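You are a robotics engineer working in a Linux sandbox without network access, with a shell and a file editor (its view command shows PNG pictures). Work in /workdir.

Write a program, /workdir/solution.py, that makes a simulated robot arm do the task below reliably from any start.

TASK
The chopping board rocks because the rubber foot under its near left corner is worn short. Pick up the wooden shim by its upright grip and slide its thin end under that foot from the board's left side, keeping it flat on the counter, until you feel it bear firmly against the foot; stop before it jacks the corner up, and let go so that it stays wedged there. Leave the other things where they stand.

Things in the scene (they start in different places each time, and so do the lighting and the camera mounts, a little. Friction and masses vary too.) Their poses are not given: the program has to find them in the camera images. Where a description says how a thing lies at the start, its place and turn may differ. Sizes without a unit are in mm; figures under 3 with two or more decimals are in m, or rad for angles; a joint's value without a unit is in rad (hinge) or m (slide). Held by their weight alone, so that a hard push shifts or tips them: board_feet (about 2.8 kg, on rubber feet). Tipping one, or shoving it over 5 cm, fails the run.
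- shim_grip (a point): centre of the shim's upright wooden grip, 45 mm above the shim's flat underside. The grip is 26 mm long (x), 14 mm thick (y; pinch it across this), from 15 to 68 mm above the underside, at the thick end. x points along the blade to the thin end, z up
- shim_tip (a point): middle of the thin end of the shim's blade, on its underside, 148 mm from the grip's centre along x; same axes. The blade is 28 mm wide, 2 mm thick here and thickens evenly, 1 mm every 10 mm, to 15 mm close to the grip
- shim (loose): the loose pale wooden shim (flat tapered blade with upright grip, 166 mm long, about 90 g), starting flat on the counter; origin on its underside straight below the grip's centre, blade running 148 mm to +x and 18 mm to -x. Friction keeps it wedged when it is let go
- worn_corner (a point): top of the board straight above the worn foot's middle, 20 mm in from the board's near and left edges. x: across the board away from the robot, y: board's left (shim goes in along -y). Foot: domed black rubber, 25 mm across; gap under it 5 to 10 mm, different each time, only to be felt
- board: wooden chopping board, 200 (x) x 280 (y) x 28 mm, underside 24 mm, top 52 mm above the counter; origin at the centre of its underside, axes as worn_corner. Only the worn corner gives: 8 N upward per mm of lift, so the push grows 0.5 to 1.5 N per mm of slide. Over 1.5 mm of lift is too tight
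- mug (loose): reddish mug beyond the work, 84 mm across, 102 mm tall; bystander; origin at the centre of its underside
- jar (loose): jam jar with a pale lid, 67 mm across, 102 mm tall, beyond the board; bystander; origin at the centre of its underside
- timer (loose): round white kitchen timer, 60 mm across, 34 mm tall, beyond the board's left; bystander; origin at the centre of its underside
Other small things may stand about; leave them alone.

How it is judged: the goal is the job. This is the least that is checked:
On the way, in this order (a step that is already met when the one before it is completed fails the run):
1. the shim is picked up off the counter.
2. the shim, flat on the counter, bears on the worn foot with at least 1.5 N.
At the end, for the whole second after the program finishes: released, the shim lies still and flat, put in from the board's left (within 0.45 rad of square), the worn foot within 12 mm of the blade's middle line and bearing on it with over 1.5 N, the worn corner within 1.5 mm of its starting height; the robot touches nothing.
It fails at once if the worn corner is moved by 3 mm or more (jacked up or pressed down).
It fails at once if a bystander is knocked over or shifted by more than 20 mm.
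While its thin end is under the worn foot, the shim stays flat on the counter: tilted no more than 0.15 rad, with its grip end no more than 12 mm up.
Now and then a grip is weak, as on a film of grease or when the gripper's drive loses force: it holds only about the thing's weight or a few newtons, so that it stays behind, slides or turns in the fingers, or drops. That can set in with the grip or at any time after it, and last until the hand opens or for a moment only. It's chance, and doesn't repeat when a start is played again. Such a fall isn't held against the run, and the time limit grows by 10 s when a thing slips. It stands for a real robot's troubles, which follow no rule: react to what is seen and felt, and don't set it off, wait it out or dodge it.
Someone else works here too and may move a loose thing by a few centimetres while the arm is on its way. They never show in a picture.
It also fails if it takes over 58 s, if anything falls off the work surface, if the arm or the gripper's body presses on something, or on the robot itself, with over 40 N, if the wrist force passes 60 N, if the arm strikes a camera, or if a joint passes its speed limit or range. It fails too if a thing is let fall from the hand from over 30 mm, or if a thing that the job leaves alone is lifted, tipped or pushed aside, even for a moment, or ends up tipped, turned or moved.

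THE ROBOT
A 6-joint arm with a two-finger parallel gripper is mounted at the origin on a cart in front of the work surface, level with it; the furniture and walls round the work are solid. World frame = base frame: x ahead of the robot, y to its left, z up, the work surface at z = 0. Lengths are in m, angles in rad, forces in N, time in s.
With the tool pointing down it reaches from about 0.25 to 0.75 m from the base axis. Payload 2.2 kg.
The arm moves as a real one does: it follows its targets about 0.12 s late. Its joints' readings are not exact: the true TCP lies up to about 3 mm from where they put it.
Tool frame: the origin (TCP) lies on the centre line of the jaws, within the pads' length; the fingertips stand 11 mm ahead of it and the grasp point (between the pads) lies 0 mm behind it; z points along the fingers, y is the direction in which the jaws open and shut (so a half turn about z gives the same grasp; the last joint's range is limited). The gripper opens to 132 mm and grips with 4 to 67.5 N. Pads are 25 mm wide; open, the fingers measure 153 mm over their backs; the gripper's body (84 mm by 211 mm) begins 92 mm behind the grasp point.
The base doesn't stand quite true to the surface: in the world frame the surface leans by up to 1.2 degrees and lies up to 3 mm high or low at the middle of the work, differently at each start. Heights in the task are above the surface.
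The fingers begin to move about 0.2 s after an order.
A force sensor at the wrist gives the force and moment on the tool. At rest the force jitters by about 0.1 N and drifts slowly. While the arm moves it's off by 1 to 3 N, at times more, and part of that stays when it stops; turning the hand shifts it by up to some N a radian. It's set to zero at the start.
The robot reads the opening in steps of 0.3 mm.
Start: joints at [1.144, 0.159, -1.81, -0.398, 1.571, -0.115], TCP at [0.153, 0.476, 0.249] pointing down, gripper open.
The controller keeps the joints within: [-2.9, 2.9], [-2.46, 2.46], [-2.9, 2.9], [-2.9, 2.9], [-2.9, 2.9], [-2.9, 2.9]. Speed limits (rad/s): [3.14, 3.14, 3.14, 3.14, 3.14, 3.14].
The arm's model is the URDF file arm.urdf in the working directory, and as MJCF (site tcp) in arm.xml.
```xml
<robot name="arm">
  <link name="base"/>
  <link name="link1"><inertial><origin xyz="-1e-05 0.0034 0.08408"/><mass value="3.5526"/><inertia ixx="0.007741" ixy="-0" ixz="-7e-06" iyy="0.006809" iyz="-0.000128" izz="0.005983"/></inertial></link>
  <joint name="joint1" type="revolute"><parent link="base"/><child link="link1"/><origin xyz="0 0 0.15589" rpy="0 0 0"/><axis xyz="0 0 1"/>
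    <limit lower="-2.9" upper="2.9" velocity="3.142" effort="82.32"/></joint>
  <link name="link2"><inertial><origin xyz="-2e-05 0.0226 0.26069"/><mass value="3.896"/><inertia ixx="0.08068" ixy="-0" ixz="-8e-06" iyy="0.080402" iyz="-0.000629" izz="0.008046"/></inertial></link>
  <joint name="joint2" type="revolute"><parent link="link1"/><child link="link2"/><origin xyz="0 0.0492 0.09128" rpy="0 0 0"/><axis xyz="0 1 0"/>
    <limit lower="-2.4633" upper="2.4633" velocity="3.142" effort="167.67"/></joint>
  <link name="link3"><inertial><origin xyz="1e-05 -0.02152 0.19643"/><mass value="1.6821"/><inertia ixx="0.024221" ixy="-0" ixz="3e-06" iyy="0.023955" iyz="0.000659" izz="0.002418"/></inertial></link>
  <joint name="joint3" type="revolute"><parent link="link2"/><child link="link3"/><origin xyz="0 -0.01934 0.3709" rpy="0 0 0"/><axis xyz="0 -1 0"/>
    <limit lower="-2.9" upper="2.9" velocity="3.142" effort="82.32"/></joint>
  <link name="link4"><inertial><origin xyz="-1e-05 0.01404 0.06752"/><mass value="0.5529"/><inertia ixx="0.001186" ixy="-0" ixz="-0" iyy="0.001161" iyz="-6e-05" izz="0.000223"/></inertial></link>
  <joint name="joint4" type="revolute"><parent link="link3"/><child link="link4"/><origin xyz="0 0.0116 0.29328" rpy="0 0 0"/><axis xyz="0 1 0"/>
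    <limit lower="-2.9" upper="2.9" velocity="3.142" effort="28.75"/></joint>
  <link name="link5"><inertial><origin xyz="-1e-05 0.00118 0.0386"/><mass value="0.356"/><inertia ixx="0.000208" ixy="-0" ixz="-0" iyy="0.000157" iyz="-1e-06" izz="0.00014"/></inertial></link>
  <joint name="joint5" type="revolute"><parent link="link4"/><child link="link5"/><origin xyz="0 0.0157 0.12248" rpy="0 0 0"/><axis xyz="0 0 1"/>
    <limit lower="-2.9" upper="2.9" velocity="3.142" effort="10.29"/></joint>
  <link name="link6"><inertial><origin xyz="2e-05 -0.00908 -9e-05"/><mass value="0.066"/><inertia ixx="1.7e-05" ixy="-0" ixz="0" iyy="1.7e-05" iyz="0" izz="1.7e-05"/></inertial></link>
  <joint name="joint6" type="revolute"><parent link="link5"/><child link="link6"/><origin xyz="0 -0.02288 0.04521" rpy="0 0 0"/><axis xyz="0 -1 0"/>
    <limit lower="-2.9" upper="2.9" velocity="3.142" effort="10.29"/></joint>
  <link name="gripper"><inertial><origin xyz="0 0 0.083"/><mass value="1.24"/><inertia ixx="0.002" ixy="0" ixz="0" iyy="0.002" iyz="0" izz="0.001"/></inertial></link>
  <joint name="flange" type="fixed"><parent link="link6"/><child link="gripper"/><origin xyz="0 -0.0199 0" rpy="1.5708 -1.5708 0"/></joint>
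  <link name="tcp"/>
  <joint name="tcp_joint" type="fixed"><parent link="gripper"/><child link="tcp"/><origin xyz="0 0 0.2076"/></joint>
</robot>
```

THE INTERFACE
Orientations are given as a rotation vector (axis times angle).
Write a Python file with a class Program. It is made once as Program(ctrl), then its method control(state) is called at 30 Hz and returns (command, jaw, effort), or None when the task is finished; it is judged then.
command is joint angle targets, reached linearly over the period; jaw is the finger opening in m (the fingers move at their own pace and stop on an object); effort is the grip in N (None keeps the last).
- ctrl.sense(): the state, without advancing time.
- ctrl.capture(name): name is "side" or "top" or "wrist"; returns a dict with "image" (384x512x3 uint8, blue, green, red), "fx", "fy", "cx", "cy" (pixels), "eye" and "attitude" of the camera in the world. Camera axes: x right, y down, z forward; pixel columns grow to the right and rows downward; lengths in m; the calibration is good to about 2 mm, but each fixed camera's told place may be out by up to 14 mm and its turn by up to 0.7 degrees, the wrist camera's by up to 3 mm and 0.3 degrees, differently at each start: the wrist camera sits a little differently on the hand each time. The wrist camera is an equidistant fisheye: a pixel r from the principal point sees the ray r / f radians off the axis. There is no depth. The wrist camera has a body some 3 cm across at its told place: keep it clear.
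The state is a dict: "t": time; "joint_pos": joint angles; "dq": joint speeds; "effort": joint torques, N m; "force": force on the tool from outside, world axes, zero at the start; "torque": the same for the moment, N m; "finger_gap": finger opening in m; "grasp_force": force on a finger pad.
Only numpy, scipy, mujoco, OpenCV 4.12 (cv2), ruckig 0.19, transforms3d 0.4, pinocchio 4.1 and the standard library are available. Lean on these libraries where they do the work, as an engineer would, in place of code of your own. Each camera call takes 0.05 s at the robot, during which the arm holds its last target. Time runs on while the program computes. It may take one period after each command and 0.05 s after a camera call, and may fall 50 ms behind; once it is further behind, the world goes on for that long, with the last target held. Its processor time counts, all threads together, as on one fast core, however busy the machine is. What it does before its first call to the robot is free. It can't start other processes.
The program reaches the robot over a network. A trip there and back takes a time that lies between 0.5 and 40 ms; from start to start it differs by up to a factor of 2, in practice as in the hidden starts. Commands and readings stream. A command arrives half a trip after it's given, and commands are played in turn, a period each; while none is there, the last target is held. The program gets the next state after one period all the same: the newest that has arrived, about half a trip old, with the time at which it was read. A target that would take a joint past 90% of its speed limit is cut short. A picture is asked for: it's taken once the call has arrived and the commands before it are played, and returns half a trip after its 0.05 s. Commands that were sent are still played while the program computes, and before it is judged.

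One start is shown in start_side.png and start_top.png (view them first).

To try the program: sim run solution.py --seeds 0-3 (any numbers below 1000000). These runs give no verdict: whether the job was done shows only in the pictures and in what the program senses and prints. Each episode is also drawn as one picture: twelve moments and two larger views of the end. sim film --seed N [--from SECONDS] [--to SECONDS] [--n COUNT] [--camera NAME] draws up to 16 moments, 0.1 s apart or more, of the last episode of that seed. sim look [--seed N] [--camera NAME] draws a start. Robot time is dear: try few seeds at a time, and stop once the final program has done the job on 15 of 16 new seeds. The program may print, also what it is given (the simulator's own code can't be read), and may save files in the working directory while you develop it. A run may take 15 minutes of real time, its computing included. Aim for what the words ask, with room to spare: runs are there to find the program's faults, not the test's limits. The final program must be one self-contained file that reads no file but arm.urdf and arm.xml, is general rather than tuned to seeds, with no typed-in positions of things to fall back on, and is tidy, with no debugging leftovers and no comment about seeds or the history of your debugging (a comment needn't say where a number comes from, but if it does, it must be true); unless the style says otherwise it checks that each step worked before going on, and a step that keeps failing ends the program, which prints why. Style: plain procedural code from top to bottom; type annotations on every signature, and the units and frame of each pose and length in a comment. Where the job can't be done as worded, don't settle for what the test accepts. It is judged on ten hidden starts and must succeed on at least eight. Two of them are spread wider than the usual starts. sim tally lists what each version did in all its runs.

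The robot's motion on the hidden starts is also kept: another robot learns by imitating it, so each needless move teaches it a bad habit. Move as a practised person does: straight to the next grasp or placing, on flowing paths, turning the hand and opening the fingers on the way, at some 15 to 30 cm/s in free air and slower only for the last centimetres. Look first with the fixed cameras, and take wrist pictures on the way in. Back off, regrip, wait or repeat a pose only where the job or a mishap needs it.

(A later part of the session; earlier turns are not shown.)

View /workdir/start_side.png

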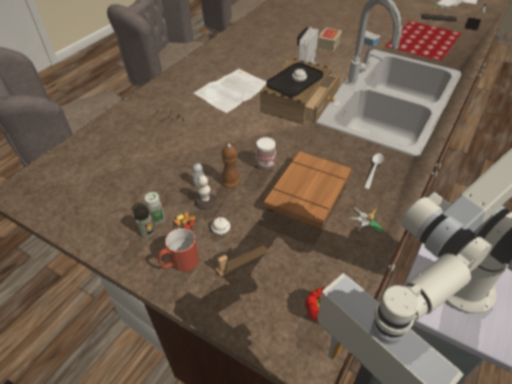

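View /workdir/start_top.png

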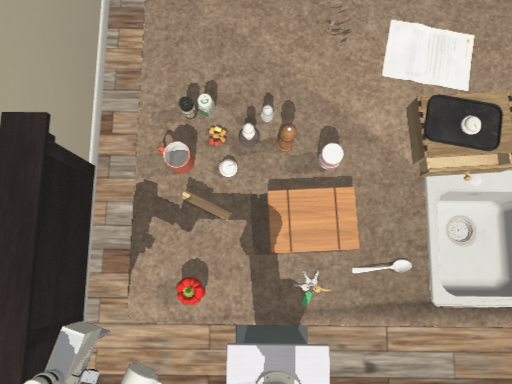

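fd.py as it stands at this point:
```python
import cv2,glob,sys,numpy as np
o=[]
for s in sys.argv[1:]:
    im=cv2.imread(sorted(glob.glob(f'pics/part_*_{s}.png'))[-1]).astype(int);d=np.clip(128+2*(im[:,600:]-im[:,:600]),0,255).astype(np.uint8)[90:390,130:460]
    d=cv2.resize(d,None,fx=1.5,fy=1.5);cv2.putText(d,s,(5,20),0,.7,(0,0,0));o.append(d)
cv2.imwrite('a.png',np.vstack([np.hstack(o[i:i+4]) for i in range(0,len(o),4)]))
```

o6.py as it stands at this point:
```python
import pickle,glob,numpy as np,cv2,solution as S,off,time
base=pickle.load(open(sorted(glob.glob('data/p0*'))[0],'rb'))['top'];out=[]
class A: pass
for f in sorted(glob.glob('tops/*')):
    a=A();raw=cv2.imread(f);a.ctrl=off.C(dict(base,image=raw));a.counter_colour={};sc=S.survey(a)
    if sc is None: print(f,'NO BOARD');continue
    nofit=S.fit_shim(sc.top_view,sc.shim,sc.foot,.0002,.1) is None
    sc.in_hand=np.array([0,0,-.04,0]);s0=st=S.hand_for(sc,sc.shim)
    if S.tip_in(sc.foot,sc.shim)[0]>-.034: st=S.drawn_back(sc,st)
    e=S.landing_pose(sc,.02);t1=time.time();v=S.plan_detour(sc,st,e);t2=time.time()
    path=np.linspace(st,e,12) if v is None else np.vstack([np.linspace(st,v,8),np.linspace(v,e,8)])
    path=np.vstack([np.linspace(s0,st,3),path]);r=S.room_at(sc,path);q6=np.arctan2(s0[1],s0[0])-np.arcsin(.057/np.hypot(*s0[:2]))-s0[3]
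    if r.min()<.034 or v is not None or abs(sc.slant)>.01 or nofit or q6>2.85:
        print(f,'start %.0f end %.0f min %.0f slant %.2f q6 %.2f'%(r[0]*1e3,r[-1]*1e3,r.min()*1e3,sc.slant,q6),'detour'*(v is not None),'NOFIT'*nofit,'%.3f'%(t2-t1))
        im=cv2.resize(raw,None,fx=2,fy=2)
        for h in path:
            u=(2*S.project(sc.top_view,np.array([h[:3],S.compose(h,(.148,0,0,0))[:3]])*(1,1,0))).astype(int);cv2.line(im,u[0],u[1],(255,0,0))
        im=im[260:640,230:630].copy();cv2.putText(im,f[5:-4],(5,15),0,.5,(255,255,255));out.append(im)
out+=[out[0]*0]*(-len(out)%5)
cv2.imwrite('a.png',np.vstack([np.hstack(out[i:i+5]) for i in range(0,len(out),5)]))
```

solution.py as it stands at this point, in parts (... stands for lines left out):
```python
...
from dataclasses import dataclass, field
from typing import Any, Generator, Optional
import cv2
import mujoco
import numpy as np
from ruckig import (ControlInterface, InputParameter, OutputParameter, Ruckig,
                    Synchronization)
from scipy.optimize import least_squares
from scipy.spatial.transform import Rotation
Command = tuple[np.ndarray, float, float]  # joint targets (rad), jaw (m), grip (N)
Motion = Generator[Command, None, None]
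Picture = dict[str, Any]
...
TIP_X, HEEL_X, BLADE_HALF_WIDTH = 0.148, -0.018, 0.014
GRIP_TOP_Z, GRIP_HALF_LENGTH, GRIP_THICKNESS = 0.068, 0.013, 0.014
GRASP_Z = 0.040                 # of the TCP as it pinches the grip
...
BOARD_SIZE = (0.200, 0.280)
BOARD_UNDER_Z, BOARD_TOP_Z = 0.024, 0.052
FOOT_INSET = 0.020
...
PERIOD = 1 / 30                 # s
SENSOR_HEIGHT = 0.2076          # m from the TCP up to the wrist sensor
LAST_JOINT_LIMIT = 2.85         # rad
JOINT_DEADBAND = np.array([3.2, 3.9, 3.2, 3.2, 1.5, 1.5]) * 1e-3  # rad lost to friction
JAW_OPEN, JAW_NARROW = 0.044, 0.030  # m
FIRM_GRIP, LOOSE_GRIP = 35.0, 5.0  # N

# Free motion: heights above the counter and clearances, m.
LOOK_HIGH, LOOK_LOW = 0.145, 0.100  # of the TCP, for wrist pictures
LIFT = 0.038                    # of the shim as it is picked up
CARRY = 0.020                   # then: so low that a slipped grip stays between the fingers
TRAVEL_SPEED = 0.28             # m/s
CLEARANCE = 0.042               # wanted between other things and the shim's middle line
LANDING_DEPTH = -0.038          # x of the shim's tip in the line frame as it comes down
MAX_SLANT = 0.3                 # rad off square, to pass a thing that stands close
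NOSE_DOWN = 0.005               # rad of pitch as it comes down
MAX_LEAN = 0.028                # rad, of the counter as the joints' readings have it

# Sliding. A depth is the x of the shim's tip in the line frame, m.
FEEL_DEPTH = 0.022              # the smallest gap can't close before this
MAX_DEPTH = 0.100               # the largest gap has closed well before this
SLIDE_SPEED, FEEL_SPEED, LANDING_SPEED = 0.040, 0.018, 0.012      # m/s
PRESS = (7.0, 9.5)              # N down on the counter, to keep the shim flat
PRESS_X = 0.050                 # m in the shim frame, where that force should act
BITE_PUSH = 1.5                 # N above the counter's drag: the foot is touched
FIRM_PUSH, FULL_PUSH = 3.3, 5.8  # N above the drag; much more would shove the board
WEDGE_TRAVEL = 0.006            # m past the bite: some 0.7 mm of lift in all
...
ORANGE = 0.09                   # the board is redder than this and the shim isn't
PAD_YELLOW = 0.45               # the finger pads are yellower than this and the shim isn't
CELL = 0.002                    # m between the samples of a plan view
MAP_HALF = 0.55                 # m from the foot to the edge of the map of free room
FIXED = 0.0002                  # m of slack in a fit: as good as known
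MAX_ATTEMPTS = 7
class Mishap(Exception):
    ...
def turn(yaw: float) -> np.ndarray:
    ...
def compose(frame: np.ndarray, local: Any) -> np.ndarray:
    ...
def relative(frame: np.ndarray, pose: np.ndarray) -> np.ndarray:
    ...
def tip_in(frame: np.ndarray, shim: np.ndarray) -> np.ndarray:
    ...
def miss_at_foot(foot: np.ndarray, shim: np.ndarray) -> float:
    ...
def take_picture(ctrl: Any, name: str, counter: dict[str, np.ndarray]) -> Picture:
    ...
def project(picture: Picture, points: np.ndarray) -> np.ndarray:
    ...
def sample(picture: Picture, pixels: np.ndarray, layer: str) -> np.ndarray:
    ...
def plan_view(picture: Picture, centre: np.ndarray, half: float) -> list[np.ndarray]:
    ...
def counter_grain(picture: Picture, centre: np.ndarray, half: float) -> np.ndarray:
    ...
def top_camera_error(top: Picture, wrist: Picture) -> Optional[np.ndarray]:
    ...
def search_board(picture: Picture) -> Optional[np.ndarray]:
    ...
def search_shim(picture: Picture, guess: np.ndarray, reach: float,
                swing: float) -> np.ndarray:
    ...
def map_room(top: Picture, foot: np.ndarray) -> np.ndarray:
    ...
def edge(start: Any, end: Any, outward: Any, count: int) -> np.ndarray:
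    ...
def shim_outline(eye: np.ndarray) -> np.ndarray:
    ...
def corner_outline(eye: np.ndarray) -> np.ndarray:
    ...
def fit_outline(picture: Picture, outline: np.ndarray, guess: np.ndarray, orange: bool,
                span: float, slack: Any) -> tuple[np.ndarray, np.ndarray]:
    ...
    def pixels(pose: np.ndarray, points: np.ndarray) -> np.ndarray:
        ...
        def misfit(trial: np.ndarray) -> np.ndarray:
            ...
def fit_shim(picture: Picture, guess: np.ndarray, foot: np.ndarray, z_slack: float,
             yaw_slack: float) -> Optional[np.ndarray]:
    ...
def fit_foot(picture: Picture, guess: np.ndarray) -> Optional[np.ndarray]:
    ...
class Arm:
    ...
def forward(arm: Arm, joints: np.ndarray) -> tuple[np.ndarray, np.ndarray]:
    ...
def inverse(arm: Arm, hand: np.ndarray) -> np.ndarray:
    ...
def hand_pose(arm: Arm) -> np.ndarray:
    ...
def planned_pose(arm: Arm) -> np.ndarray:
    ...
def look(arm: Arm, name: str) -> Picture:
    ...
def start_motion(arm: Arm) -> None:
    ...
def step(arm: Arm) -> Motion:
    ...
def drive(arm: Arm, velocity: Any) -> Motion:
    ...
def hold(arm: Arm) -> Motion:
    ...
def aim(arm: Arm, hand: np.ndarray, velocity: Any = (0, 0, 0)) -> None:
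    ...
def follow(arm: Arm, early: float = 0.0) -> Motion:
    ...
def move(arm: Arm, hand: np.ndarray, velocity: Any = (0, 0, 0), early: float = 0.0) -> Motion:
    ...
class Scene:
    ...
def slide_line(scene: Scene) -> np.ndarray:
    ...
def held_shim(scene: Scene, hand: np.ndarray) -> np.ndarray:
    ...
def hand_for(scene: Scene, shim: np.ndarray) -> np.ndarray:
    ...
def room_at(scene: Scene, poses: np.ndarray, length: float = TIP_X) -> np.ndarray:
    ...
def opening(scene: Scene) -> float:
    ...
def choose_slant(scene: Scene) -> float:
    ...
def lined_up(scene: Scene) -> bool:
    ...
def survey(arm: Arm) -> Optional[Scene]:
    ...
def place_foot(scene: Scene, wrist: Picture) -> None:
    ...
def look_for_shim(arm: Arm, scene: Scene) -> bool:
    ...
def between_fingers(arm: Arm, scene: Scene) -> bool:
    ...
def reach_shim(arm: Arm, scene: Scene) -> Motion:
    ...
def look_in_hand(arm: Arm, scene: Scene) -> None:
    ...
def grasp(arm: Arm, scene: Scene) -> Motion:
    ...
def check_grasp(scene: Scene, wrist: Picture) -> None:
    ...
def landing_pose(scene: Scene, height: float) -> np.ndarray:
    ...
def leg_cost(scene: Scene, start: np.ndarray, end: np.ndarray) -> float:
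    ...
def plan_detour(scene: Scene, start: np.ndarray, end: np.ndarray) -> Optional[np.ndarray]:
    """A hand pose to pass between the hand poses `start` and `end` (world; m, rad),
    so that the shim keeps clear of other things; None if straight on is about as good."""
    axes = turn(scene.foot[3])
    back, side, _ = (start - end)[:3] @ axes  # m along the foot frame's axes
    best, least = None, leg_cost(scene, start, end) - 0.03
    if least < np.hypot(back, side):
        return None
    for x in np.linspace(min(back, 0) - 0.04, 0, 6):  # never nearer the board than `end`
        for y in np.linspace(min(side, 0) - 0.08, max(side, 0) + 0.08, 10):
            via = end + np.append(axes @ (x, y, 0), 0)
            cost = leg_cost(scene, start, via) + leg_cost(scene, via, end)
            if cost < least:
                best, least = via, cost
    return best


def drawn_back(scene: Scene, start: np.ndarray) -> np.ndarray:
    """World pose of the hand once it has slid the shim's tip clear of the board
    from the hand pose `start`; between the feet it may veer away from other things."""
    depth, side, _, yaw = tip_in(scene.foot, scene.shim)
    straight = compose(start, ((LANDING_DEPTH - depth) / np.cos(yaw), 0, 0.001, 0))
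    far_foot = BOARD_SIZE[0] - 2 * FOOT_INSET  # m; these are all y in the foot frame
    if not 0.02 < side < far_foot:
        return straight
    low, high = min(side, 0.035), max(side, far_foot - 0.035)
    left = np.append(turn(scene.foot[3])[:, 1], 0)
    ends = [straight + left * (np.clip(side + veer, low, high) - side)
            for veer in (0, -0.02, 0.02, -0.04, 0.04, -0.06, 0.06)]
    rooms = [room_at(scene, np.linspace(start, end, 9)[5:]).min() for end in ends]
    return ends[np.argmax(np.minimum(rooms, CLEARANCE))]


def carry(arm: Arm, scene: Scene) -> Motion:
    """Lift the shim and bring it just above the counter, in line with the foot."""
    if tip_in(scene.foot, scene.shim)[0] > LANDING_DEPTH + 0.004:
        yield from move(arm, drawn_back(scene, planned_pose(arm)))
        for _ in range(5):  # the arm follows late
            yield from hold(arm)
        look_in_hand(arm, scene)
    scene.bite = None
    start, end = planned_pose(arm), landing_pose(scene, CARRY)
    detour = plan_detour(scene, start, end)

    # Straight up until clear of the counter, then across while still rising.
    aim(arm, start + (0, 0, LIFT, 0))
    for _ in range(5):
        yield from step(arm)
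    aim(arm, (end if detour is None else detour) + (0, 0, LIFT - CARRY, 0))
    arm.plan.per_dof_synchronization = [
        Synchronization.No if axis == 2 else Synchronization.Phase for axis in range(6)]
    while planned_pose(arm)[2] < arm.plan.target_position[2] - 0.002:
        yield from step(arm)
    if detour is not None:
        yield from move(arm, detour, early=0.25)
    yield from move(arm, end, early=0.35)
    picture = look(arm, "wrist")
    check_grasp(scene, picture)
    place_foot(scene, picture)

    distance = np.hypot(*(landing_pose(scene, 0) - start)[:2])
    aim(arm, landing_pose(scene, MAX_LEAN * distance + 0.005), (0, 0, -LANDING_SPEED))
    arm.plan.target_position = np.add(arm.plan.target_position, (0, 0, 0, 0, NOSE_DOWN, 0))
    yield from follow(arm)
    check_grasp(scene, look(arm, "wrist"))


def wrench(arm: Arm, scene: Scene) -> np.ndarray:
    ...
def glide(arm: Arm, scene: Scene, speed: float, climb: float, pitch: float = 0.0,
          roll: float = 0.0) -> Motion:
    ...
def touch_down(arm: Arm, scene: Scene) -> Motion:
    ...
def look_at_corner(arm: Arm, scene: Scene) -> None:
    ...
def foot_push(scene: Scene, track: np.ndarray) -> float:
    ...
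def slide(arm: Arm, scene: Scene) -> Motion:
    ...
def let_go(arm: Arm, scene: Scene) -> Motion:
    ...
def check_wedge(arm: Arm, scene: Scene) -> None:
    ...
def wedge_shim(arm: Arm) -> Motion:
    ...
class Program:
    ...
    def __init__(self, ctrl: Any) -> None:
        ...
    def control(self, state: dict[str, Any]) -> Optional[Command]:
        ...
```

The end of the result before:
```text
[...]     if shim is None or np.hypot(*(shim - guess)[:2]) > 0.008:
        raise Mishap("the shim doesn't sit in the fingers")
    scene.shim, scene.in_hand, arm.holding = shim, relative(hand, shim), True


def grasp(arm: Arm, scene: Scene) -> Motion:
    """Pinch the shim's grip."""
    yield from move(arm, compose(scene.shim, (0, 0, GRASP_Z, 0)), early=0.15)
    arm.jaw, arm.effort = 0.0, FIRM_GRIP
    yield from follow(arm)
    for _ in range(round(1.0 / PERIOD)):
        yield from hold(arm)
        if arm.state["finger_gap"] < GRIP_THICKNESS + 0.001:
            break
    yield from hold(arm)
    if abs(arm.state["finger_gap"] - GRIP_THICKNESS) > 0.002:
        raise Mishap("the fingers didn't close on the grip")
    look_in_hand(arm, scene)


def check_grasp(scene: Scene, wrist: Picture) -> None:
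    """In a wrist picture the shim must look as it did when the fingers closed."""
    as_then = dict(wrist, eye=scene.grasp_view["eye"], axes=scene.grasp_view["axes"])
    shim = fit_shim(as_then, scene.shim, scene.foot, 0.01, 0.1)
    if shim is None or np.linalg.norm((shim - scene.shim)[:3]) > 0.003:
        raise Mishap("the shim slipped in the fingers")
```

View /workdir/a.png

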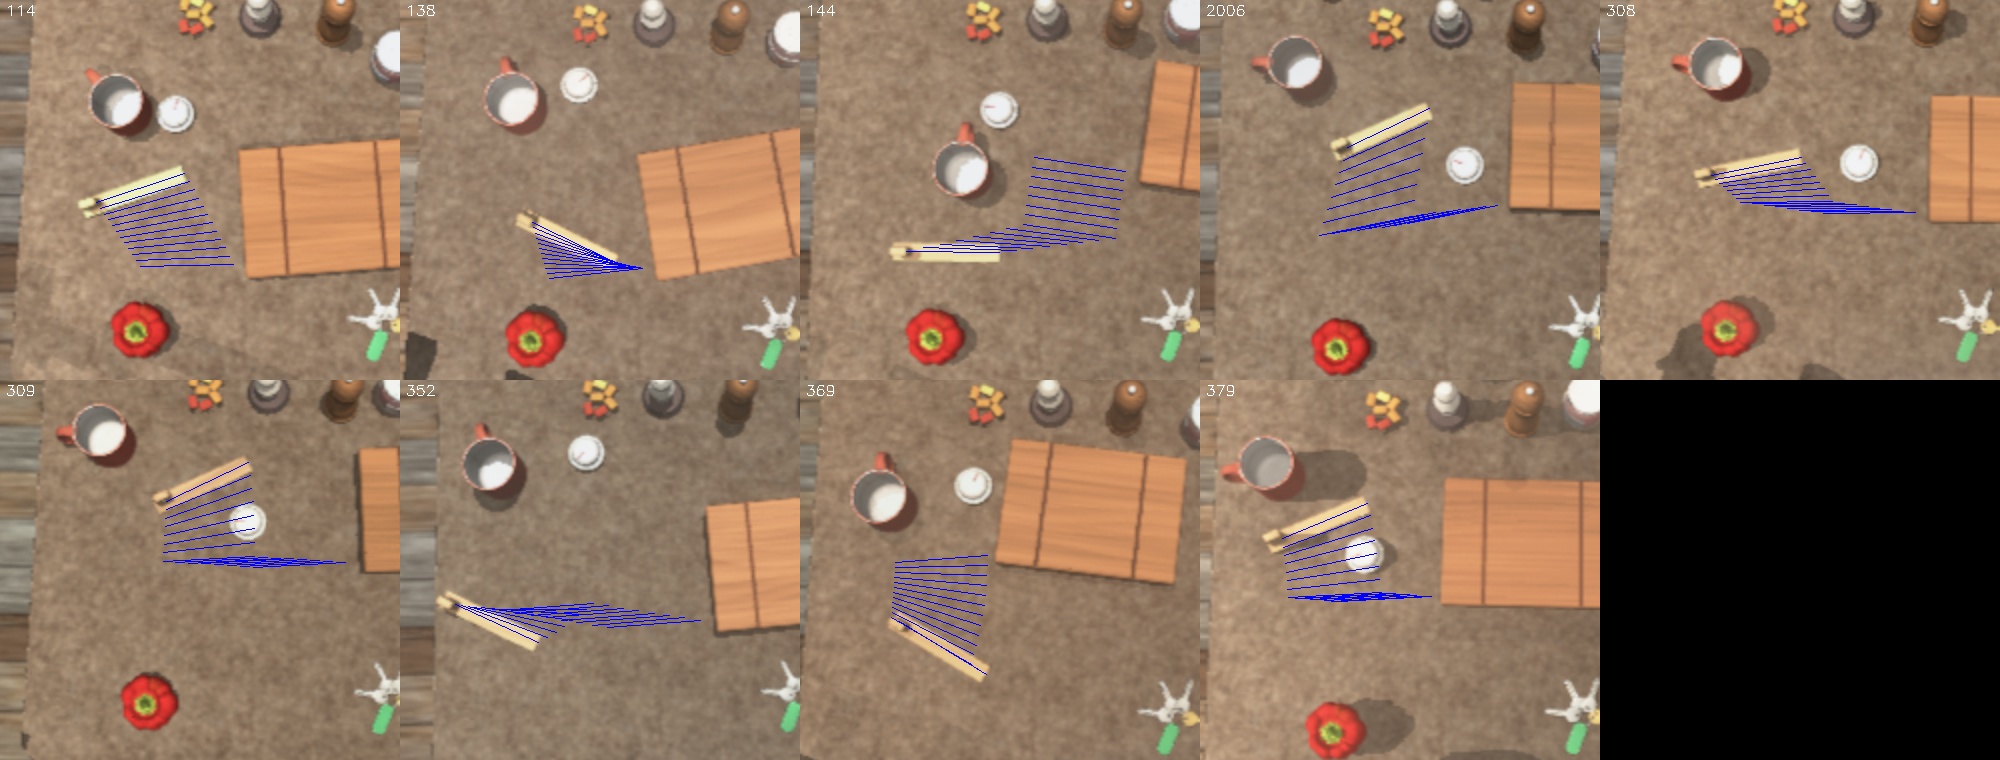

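```bash
cd /workdir && python3 - <<'E'
exec(open('ed.py').read())
rep("np.linspace(min(back, 0) - 0.04, 0, 6)","np.linspace(min(back, 0) - 0.16, 0, 11)")
save()
E
python3 o6.py
```

View /workdir/a.png

```text
tops/114.png start 69 end 50 min 50 slant -0.05 q6 1.77   0.000
tops/138.png start 109 end 44 min 44 slant -0.05 q6 2.47   0.000
tops/144.png start 84 end 61 min 53 slant 0.00 q6 2.13 detour  0.010
tops/2006.png start 80 end 45 min 38 slant 0.20 q6 1.47 detour  0.010
tops/308.png start 66 end 50 min 38 slant 0.00 q6 1.83 detour  0.012
tops/309.png start 60 end 44 min 32 slant 0.05 q6 1.41 detour  0.012
tops/352.png start 24 end 155 min 24 slant 0.00 q6 2.63 detour  0.011
tops/369.png start 149 end 50 min 50 slant 0.20 q6 2.65   0.000
tops/379.png start 48 end 46 min 22 slant 0.05 q6 1.67 detour  0.010
```

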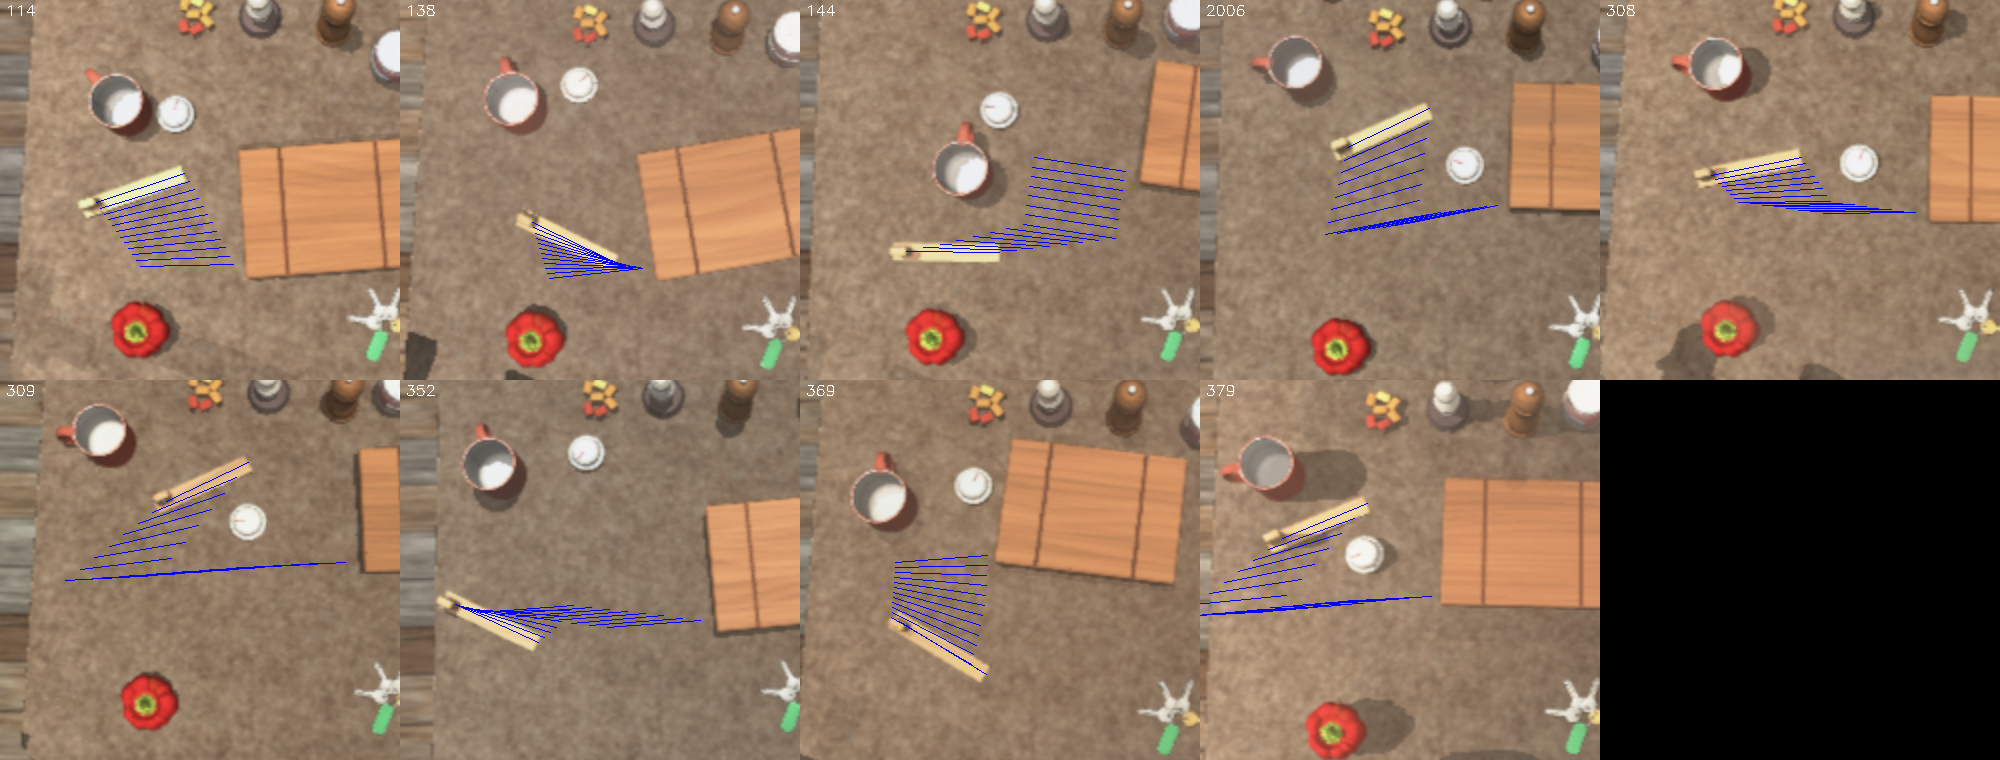

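```bash
cd /workdir && sim run solution.py --seeds 309,379,2006; sim tally | tail -2
```

```text
seed 309: ran (14.93 s, 0.05 s of it while the program computed)
  peaks (forces smoothed over 0.04 s; joint_speed as a share of its limit): {'wrist_N': 15.44, 'joint_speed': 0.28}
  printed:
    Done: wedged with 5.6 N of push at the foot, which is 1.1 mm off the middle line.
seed 379: ran (14.79 s, 0.06 s of it while the program computed)
  peaks (forces smoothed over 0.04 s; joint_speed as a share of its limit): {'wrist_N': 11.26, 'joint_speed': 0.36}; upsets: ['shim was moved 30 mm at 1.4 s']
  printed:
    At 5.0 s: the shim slipped in the fingers.
    Done: wedged with 4.7 N of push at the foot, which is 2.7 mm off the middle line.
seed 2006: ran (13.68 s, 0.07 s of it while the program computed)
  peaks (forces smoothed over 0.04 s; joint_speed as a share of its limit): {'wrist_N': 14.04, 'joint_speed': 0.34}; upsets: ['shim was moved 24 mm at 1.7 s']
  printed:
    Done: wedged with 5.2 N of push at the foot, which is 1.3 mm off the middle line.
seed 309 drawn, picture: /workdir/pics/film_35_309.png
seed 379 drawn, picture: /workdir/pics/film_35_379.png
seed 2006 drawn, picture: /workdir/pics/film_35_2006.png
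3 run
version 12, solution.py: 8 runs, on seeds 2000-2007; peak wrist force 14 N, highest fall 0 mm, largest shift of a thing to be left alone 4 mm
version 13, solution.py as it stands: 3 runs, on seeds 309,379,2006; peak wrist force 15 N, highest fall 0 mm, largest shift of a thing to be left alone 12 mm
```

```bash
cd /workdir && for s in 309 379 2006; do sim film --seed $s --n 2 --camera top >/dev/null; done; python3 fd.py 309 379 2006 309; sim film --seed 379 --from 2.5 --to 8 --n 16 --camera top
```

View /workdir/a.png

View /workdir/pics/film_35_379.png

```text
picture: /workdir/pics/part_13_379.png
```

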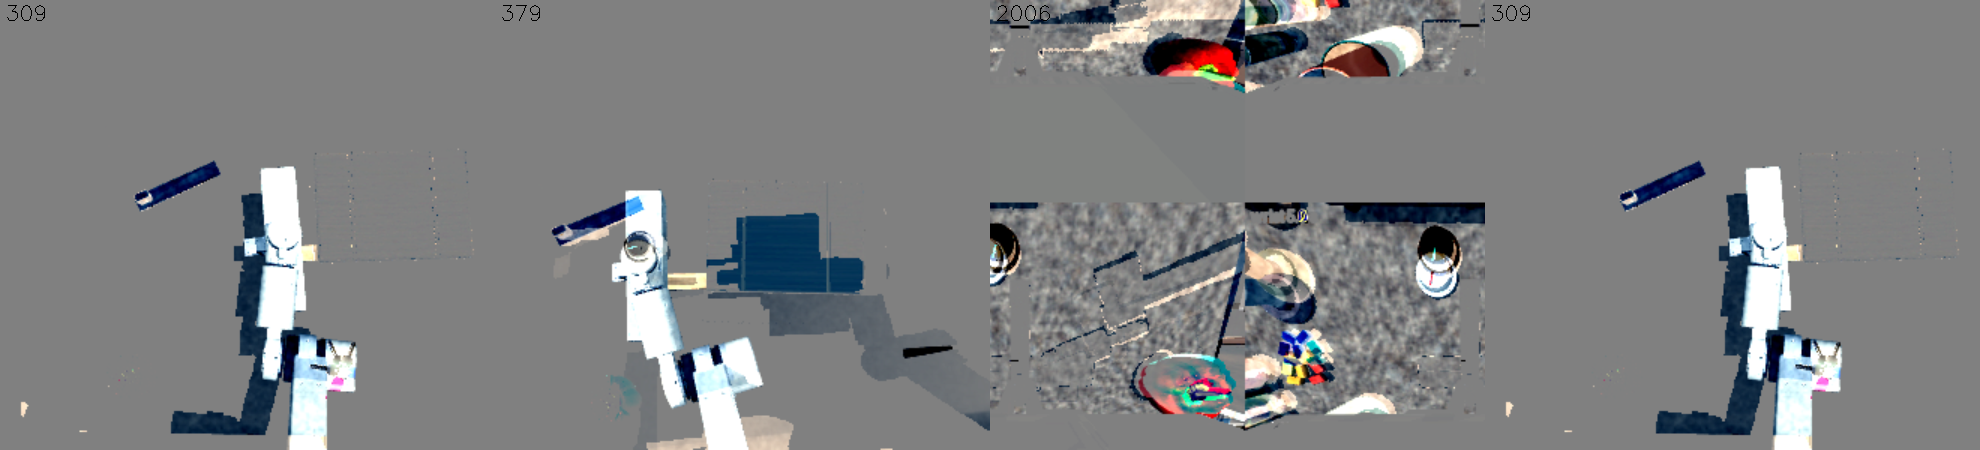

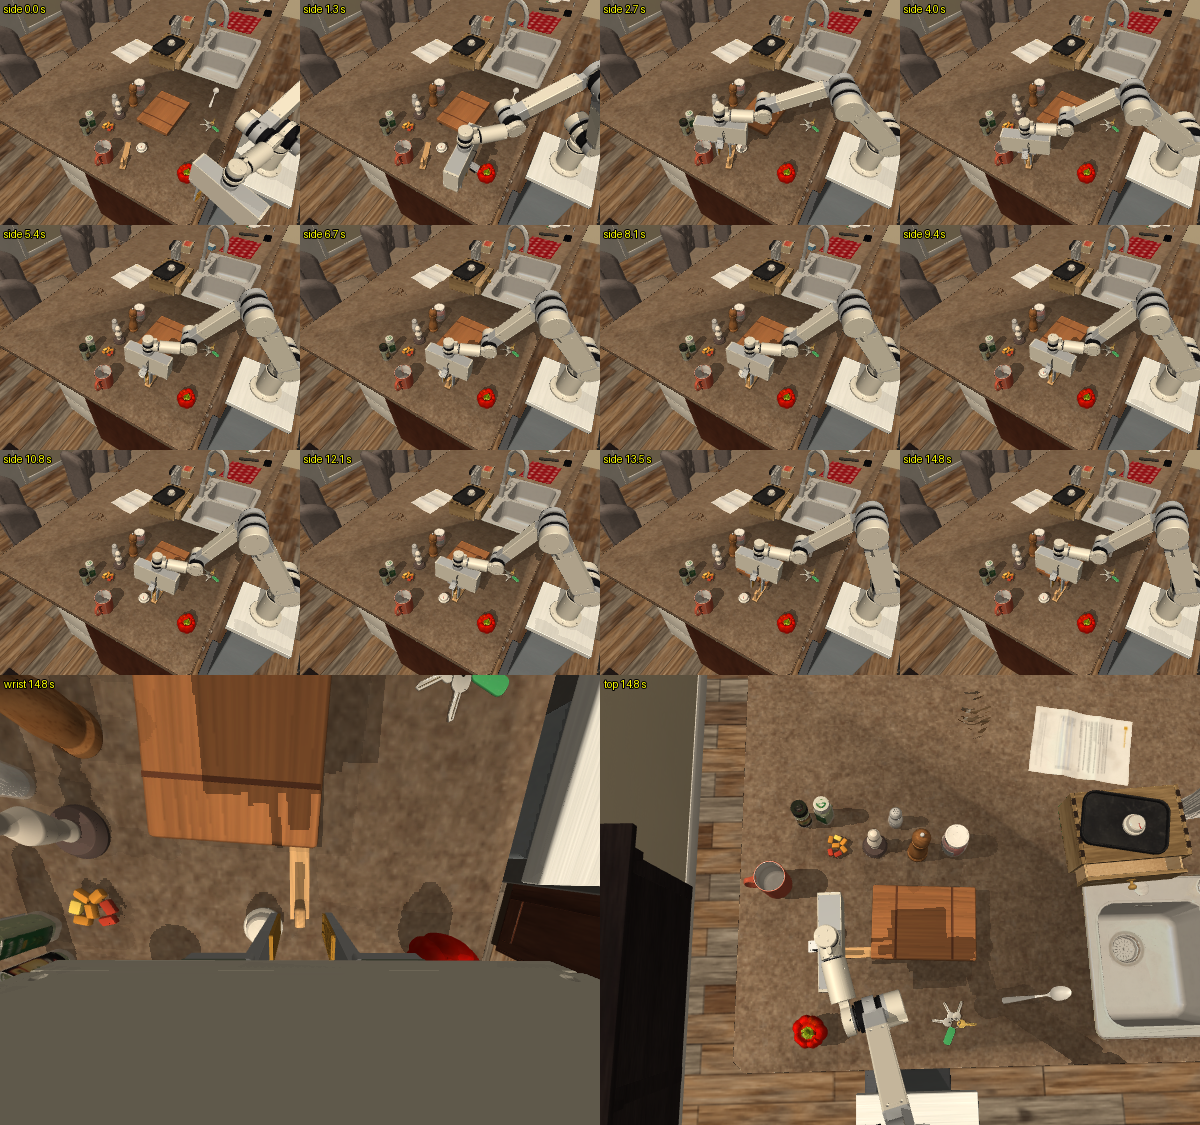

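```bash
cd /workdir && sim film --seed 379 --from 2.2 --to 6.7 --n 16 --camera wrist; ls -t pics | head -3
```

```text
picture: /workdir/pics/part_14_379.png
part_14_379.png
part_13_379.png
part_12_2006.png
```

View /workdir/pics/part_14_379.png

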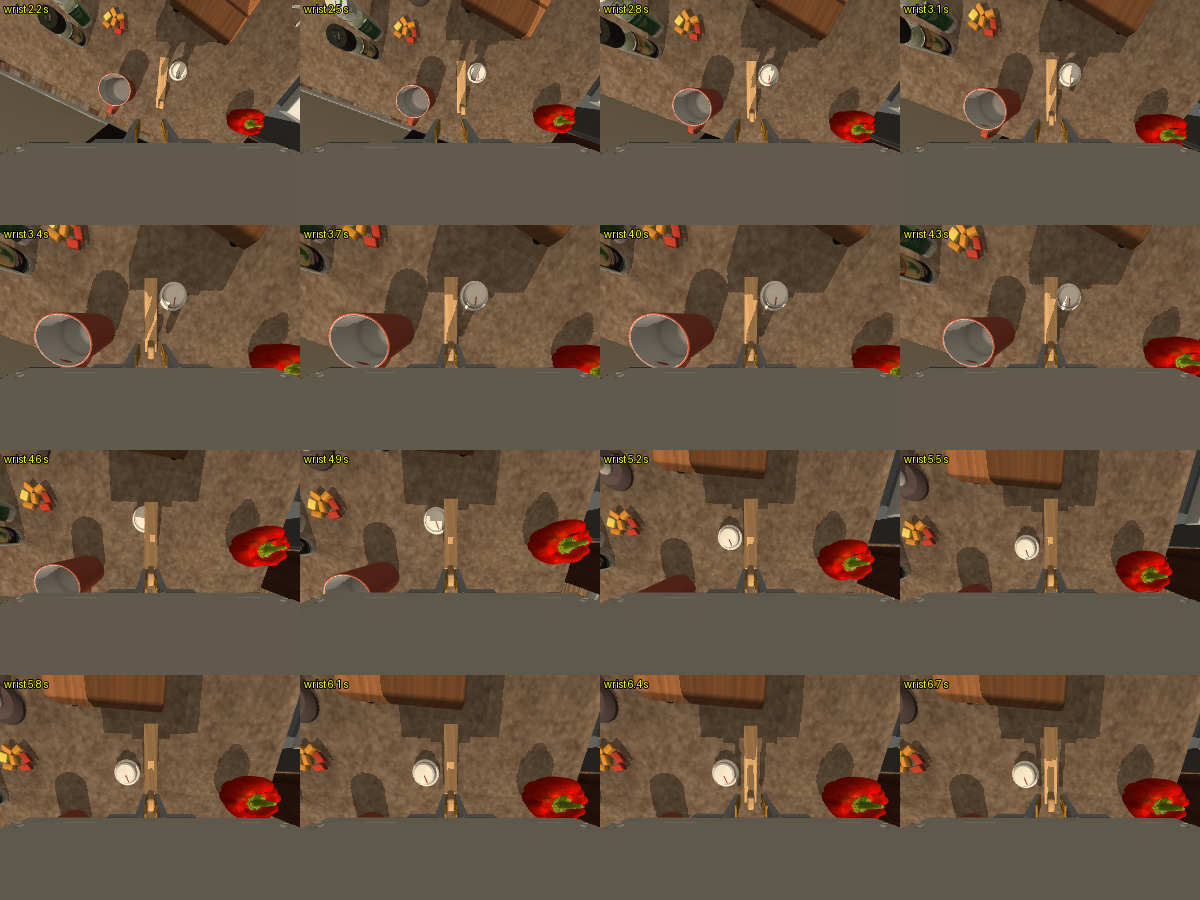

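```bash
cd /workdir && python3 - <<'E'
exec(open('ed.py').read())
rep("np.linspace(min(back, 0) - 0.16, 0, 11)","np.linspace(min(back, 0) - 0.04, 0, 6)")
rep("TRAVEL_SPEED = 0.28 ","OVER = 0.120                    # instead, above the mug and the timer, if no low way is clear\nTRAVEL_SPEED = 0.28 ")
rep("LANDING_DEPTH = -0.038 ","LEAST_CLEARANCE = 0.030         # below which a way counts as blocked\nLANDING_DEPTH = -0.038 ")
rep('''def drawn_back(''','''def blocked(scene: Scene, poses: list[np.ndarray]) -> bool:
    """Whether the way through these hand poses (world; m, rad) takes the held
    shim too close to something, and closer than it is at either end."""
    room = room_at(scene, np.vstack([np.linspace(*leg, 30) for leg in zip(poses, poses[1:])]))
    return bool(room.min() < min(LEAST_CLEARANCE, room[0] - CELL, room[-1] - CELL))


def drawn_back(''')
block('''    # Straight up until clear of the counter''','''    yield from move(arm, end, early=0.35)''','''    via = end if detour is None else detour
    if blocked(scene, [start, via, end]):
        yield from move(arm, start + (0, 0, OVER, 0), early=0.25)
        yield from move(arm, end + (0, 0, OVER - CARRY, 0), early=0.2)
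    else:
        yield from lift_off(arm, via + (0, 0, LIFT - CARRY, 0))
        if detour is not None:
            yield from move(arm, detour, early=0.25)
''')
rep("    detour = plan_detour(scene, start, end)\n\n","    detour = plan_detour(scene, start, end)\n")
rep('''def carry(''','''def lift_off(arm: Arm, towards: np.ndarray) -> Motion:
    """Go straight up until clear of the counter, then head for a hand pose
    (world; m, rad) until its height is reached."""
    aim(arm, planned_pose(arm) + (0, 0, LIFT, 0))
    for _ in range(5):
        yield from step(arm)
    aim(arm, towards)
    arm.plan.per_dof_synchronization = [
        Synchronization.No if axis == 2 else Synchronization.Phase for axis in range(6)]
    while planned_pose(arm)[2] < towards[2] - 0.002:
        yield from step(arm)


def carry(''')
save()
E
sed -i "s/'detour'\*(v is not None),/'detour'*(v is not None),'HOP'*S.blocked(sc,[st,e if v is None else v,e]),/" o6.py; python3 o6.py; grep -n "def carry" -A32 solution.py; sim run solution.py --seeds 309,379,2006; sim tally | tail -1
```

```text
tops/114.png start 69 end 50 min 50 slant -0.05 q6 1.77    0.000
tops/138.png start 109 end 44 min 44 slant -0.05 q6 2.47    0.000
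tops/144.png start 84 end 61 min 53 slant 0.00 q6 2.13 detour   0.006
tops/2006.png start 80 end 45 min 42 slant 0.20 q6 1.47 detour   0.006
tops/308.png start 66 end 50 min 38 slant 0.00 q6 1.83 detour   0.006
tops/309.png start 60 end 44 min 0 slant 0.05 q6 1.41 detour HOP  0.006
tops/352.png start 24 end 155 min 24 slant 0.00 q6 2.63 detour   0.005
tops/369.png start 149 end 50 min 50 slant 0.20 q6 2.65    0.000
tops/379.png start 48 end 46 min 0 slant 0.05 q6 1.67 detour HOP  0.006
703:def carry(arm: Arm, scene: Scene) -> Motion:
704-    """Lift the shim and bring it just above the counter, in line with the foot."""
705-    if tip_in(scene.foot, scene.shim)[0] > LANDING_DEPTH + 0.004:
706-        yield from move(arm, drawn_back(scene, planned_pose(arm)))
707-        for _ in range(5):  # the arm follows late
708-            yield from hold(arm)
709-        look_in_hand(arm, scene)
710-    scene.bite = None
711-    start, end = planned_pose(arm), landing_pose(scene, CARRY)
712-    detour = plan_detour(scene, start, end)
713-    via = end if detour is None else detour
714-    if blocked(scene, [start, via, end]):
715-        yield from move(arm, start + (0, 0, OVER, 0), early=0.25)
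716-        yield from move(arm, end + (0, 0, OVER - CARRY, 0), early=0.2)
717-    else:
718-        yield from lift_off(arm, via + (0, 0, LIFT - CARRY, 0))
719-        if detour is not None:
720-            yield from move(arm, detour, early=0.25)
721-    yield from move(arm, end, early=0.35)
722-    picture = look(arm, "wrist")
723-    check_grasp(scene, picture)
724-    place_foot(scene, picture)
725-
726-    distance = np.hypot(*(landing_pose(scene, 0) - start)[:2])
727-    aim(arm, landing_pose(scene, MAX_LEAN * distance + 0.005), (0, 0, -LANDING_SPEED))
728-    arm.plan.target_position = np.add(arm.plan.target_position, (0, 0, 0, 0, NOSE_DOWN, 0))
729-    yield from follow(arm)
730-    check_grasp(scene, look(arm, "wrist"))
731-
732-
733-def wrench(arm: Arm, scene: Scene) -> np.ndarray:
734-    """Force (N) and moment about the sensor (N m) on the tool, in the line's axes."""
735-    axes = turn(slide_line(scene)[3])
seed 309: ran (20.05 s)
  peaks (forces smoothed over 0.04 s; joint_speed as a share of its limit): {'wrist_N': 14.15, 'joint_speed': 0.29}
  printed:
    At 9.1 s: the grip is too weak to press the shim down.
    At 15.1 s: the shim stayed behind the fingers.
    Done: wedged with 5.9 N of push at the foot, which is 2.0 mm off the middle line.
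seed 379: ran (13.14 s, 0.05 s of it while the program computed)
  peaks (forces smoothed over 0.04 s; joint_speed as a share of its limit): {'wrist_N': 11.59, 'joint_speed': 0.36}; upsets: ['shim was moved 30 mm at 1.4 s']
  printed:
    Done: wedged with 5.4 N of push at the foot, which is 2.8 mm off the middle line.
seed 2006: ran (13.75 s)
  peaks (forces smoothed over 0.04 s; joint_speed as a share of its limit): {'wrist_N': 14.34, 'joint_speed': 0.33}; upsets: ['shim was moved 24 mm at 1.6 s']
  printed:
    Done: wedged with 5.5 N of push at the foot, which is 1.7 mm off the middle line.
seed 309 drawn, picture: /workdir/pics/film_38_309.png
seed 379 drawn, picture: /workdir/pics/film_38_379.png
seed 2006 drawn, picture: /workdir/pics/film_38_2006.png
3 run
version 14, solution.py as it stands: 3 runs, on seeds 309,379,2006; peak wrist force 14 N, highest fall 0 mm, largest shift of a thing to be left alone 0 mm
```

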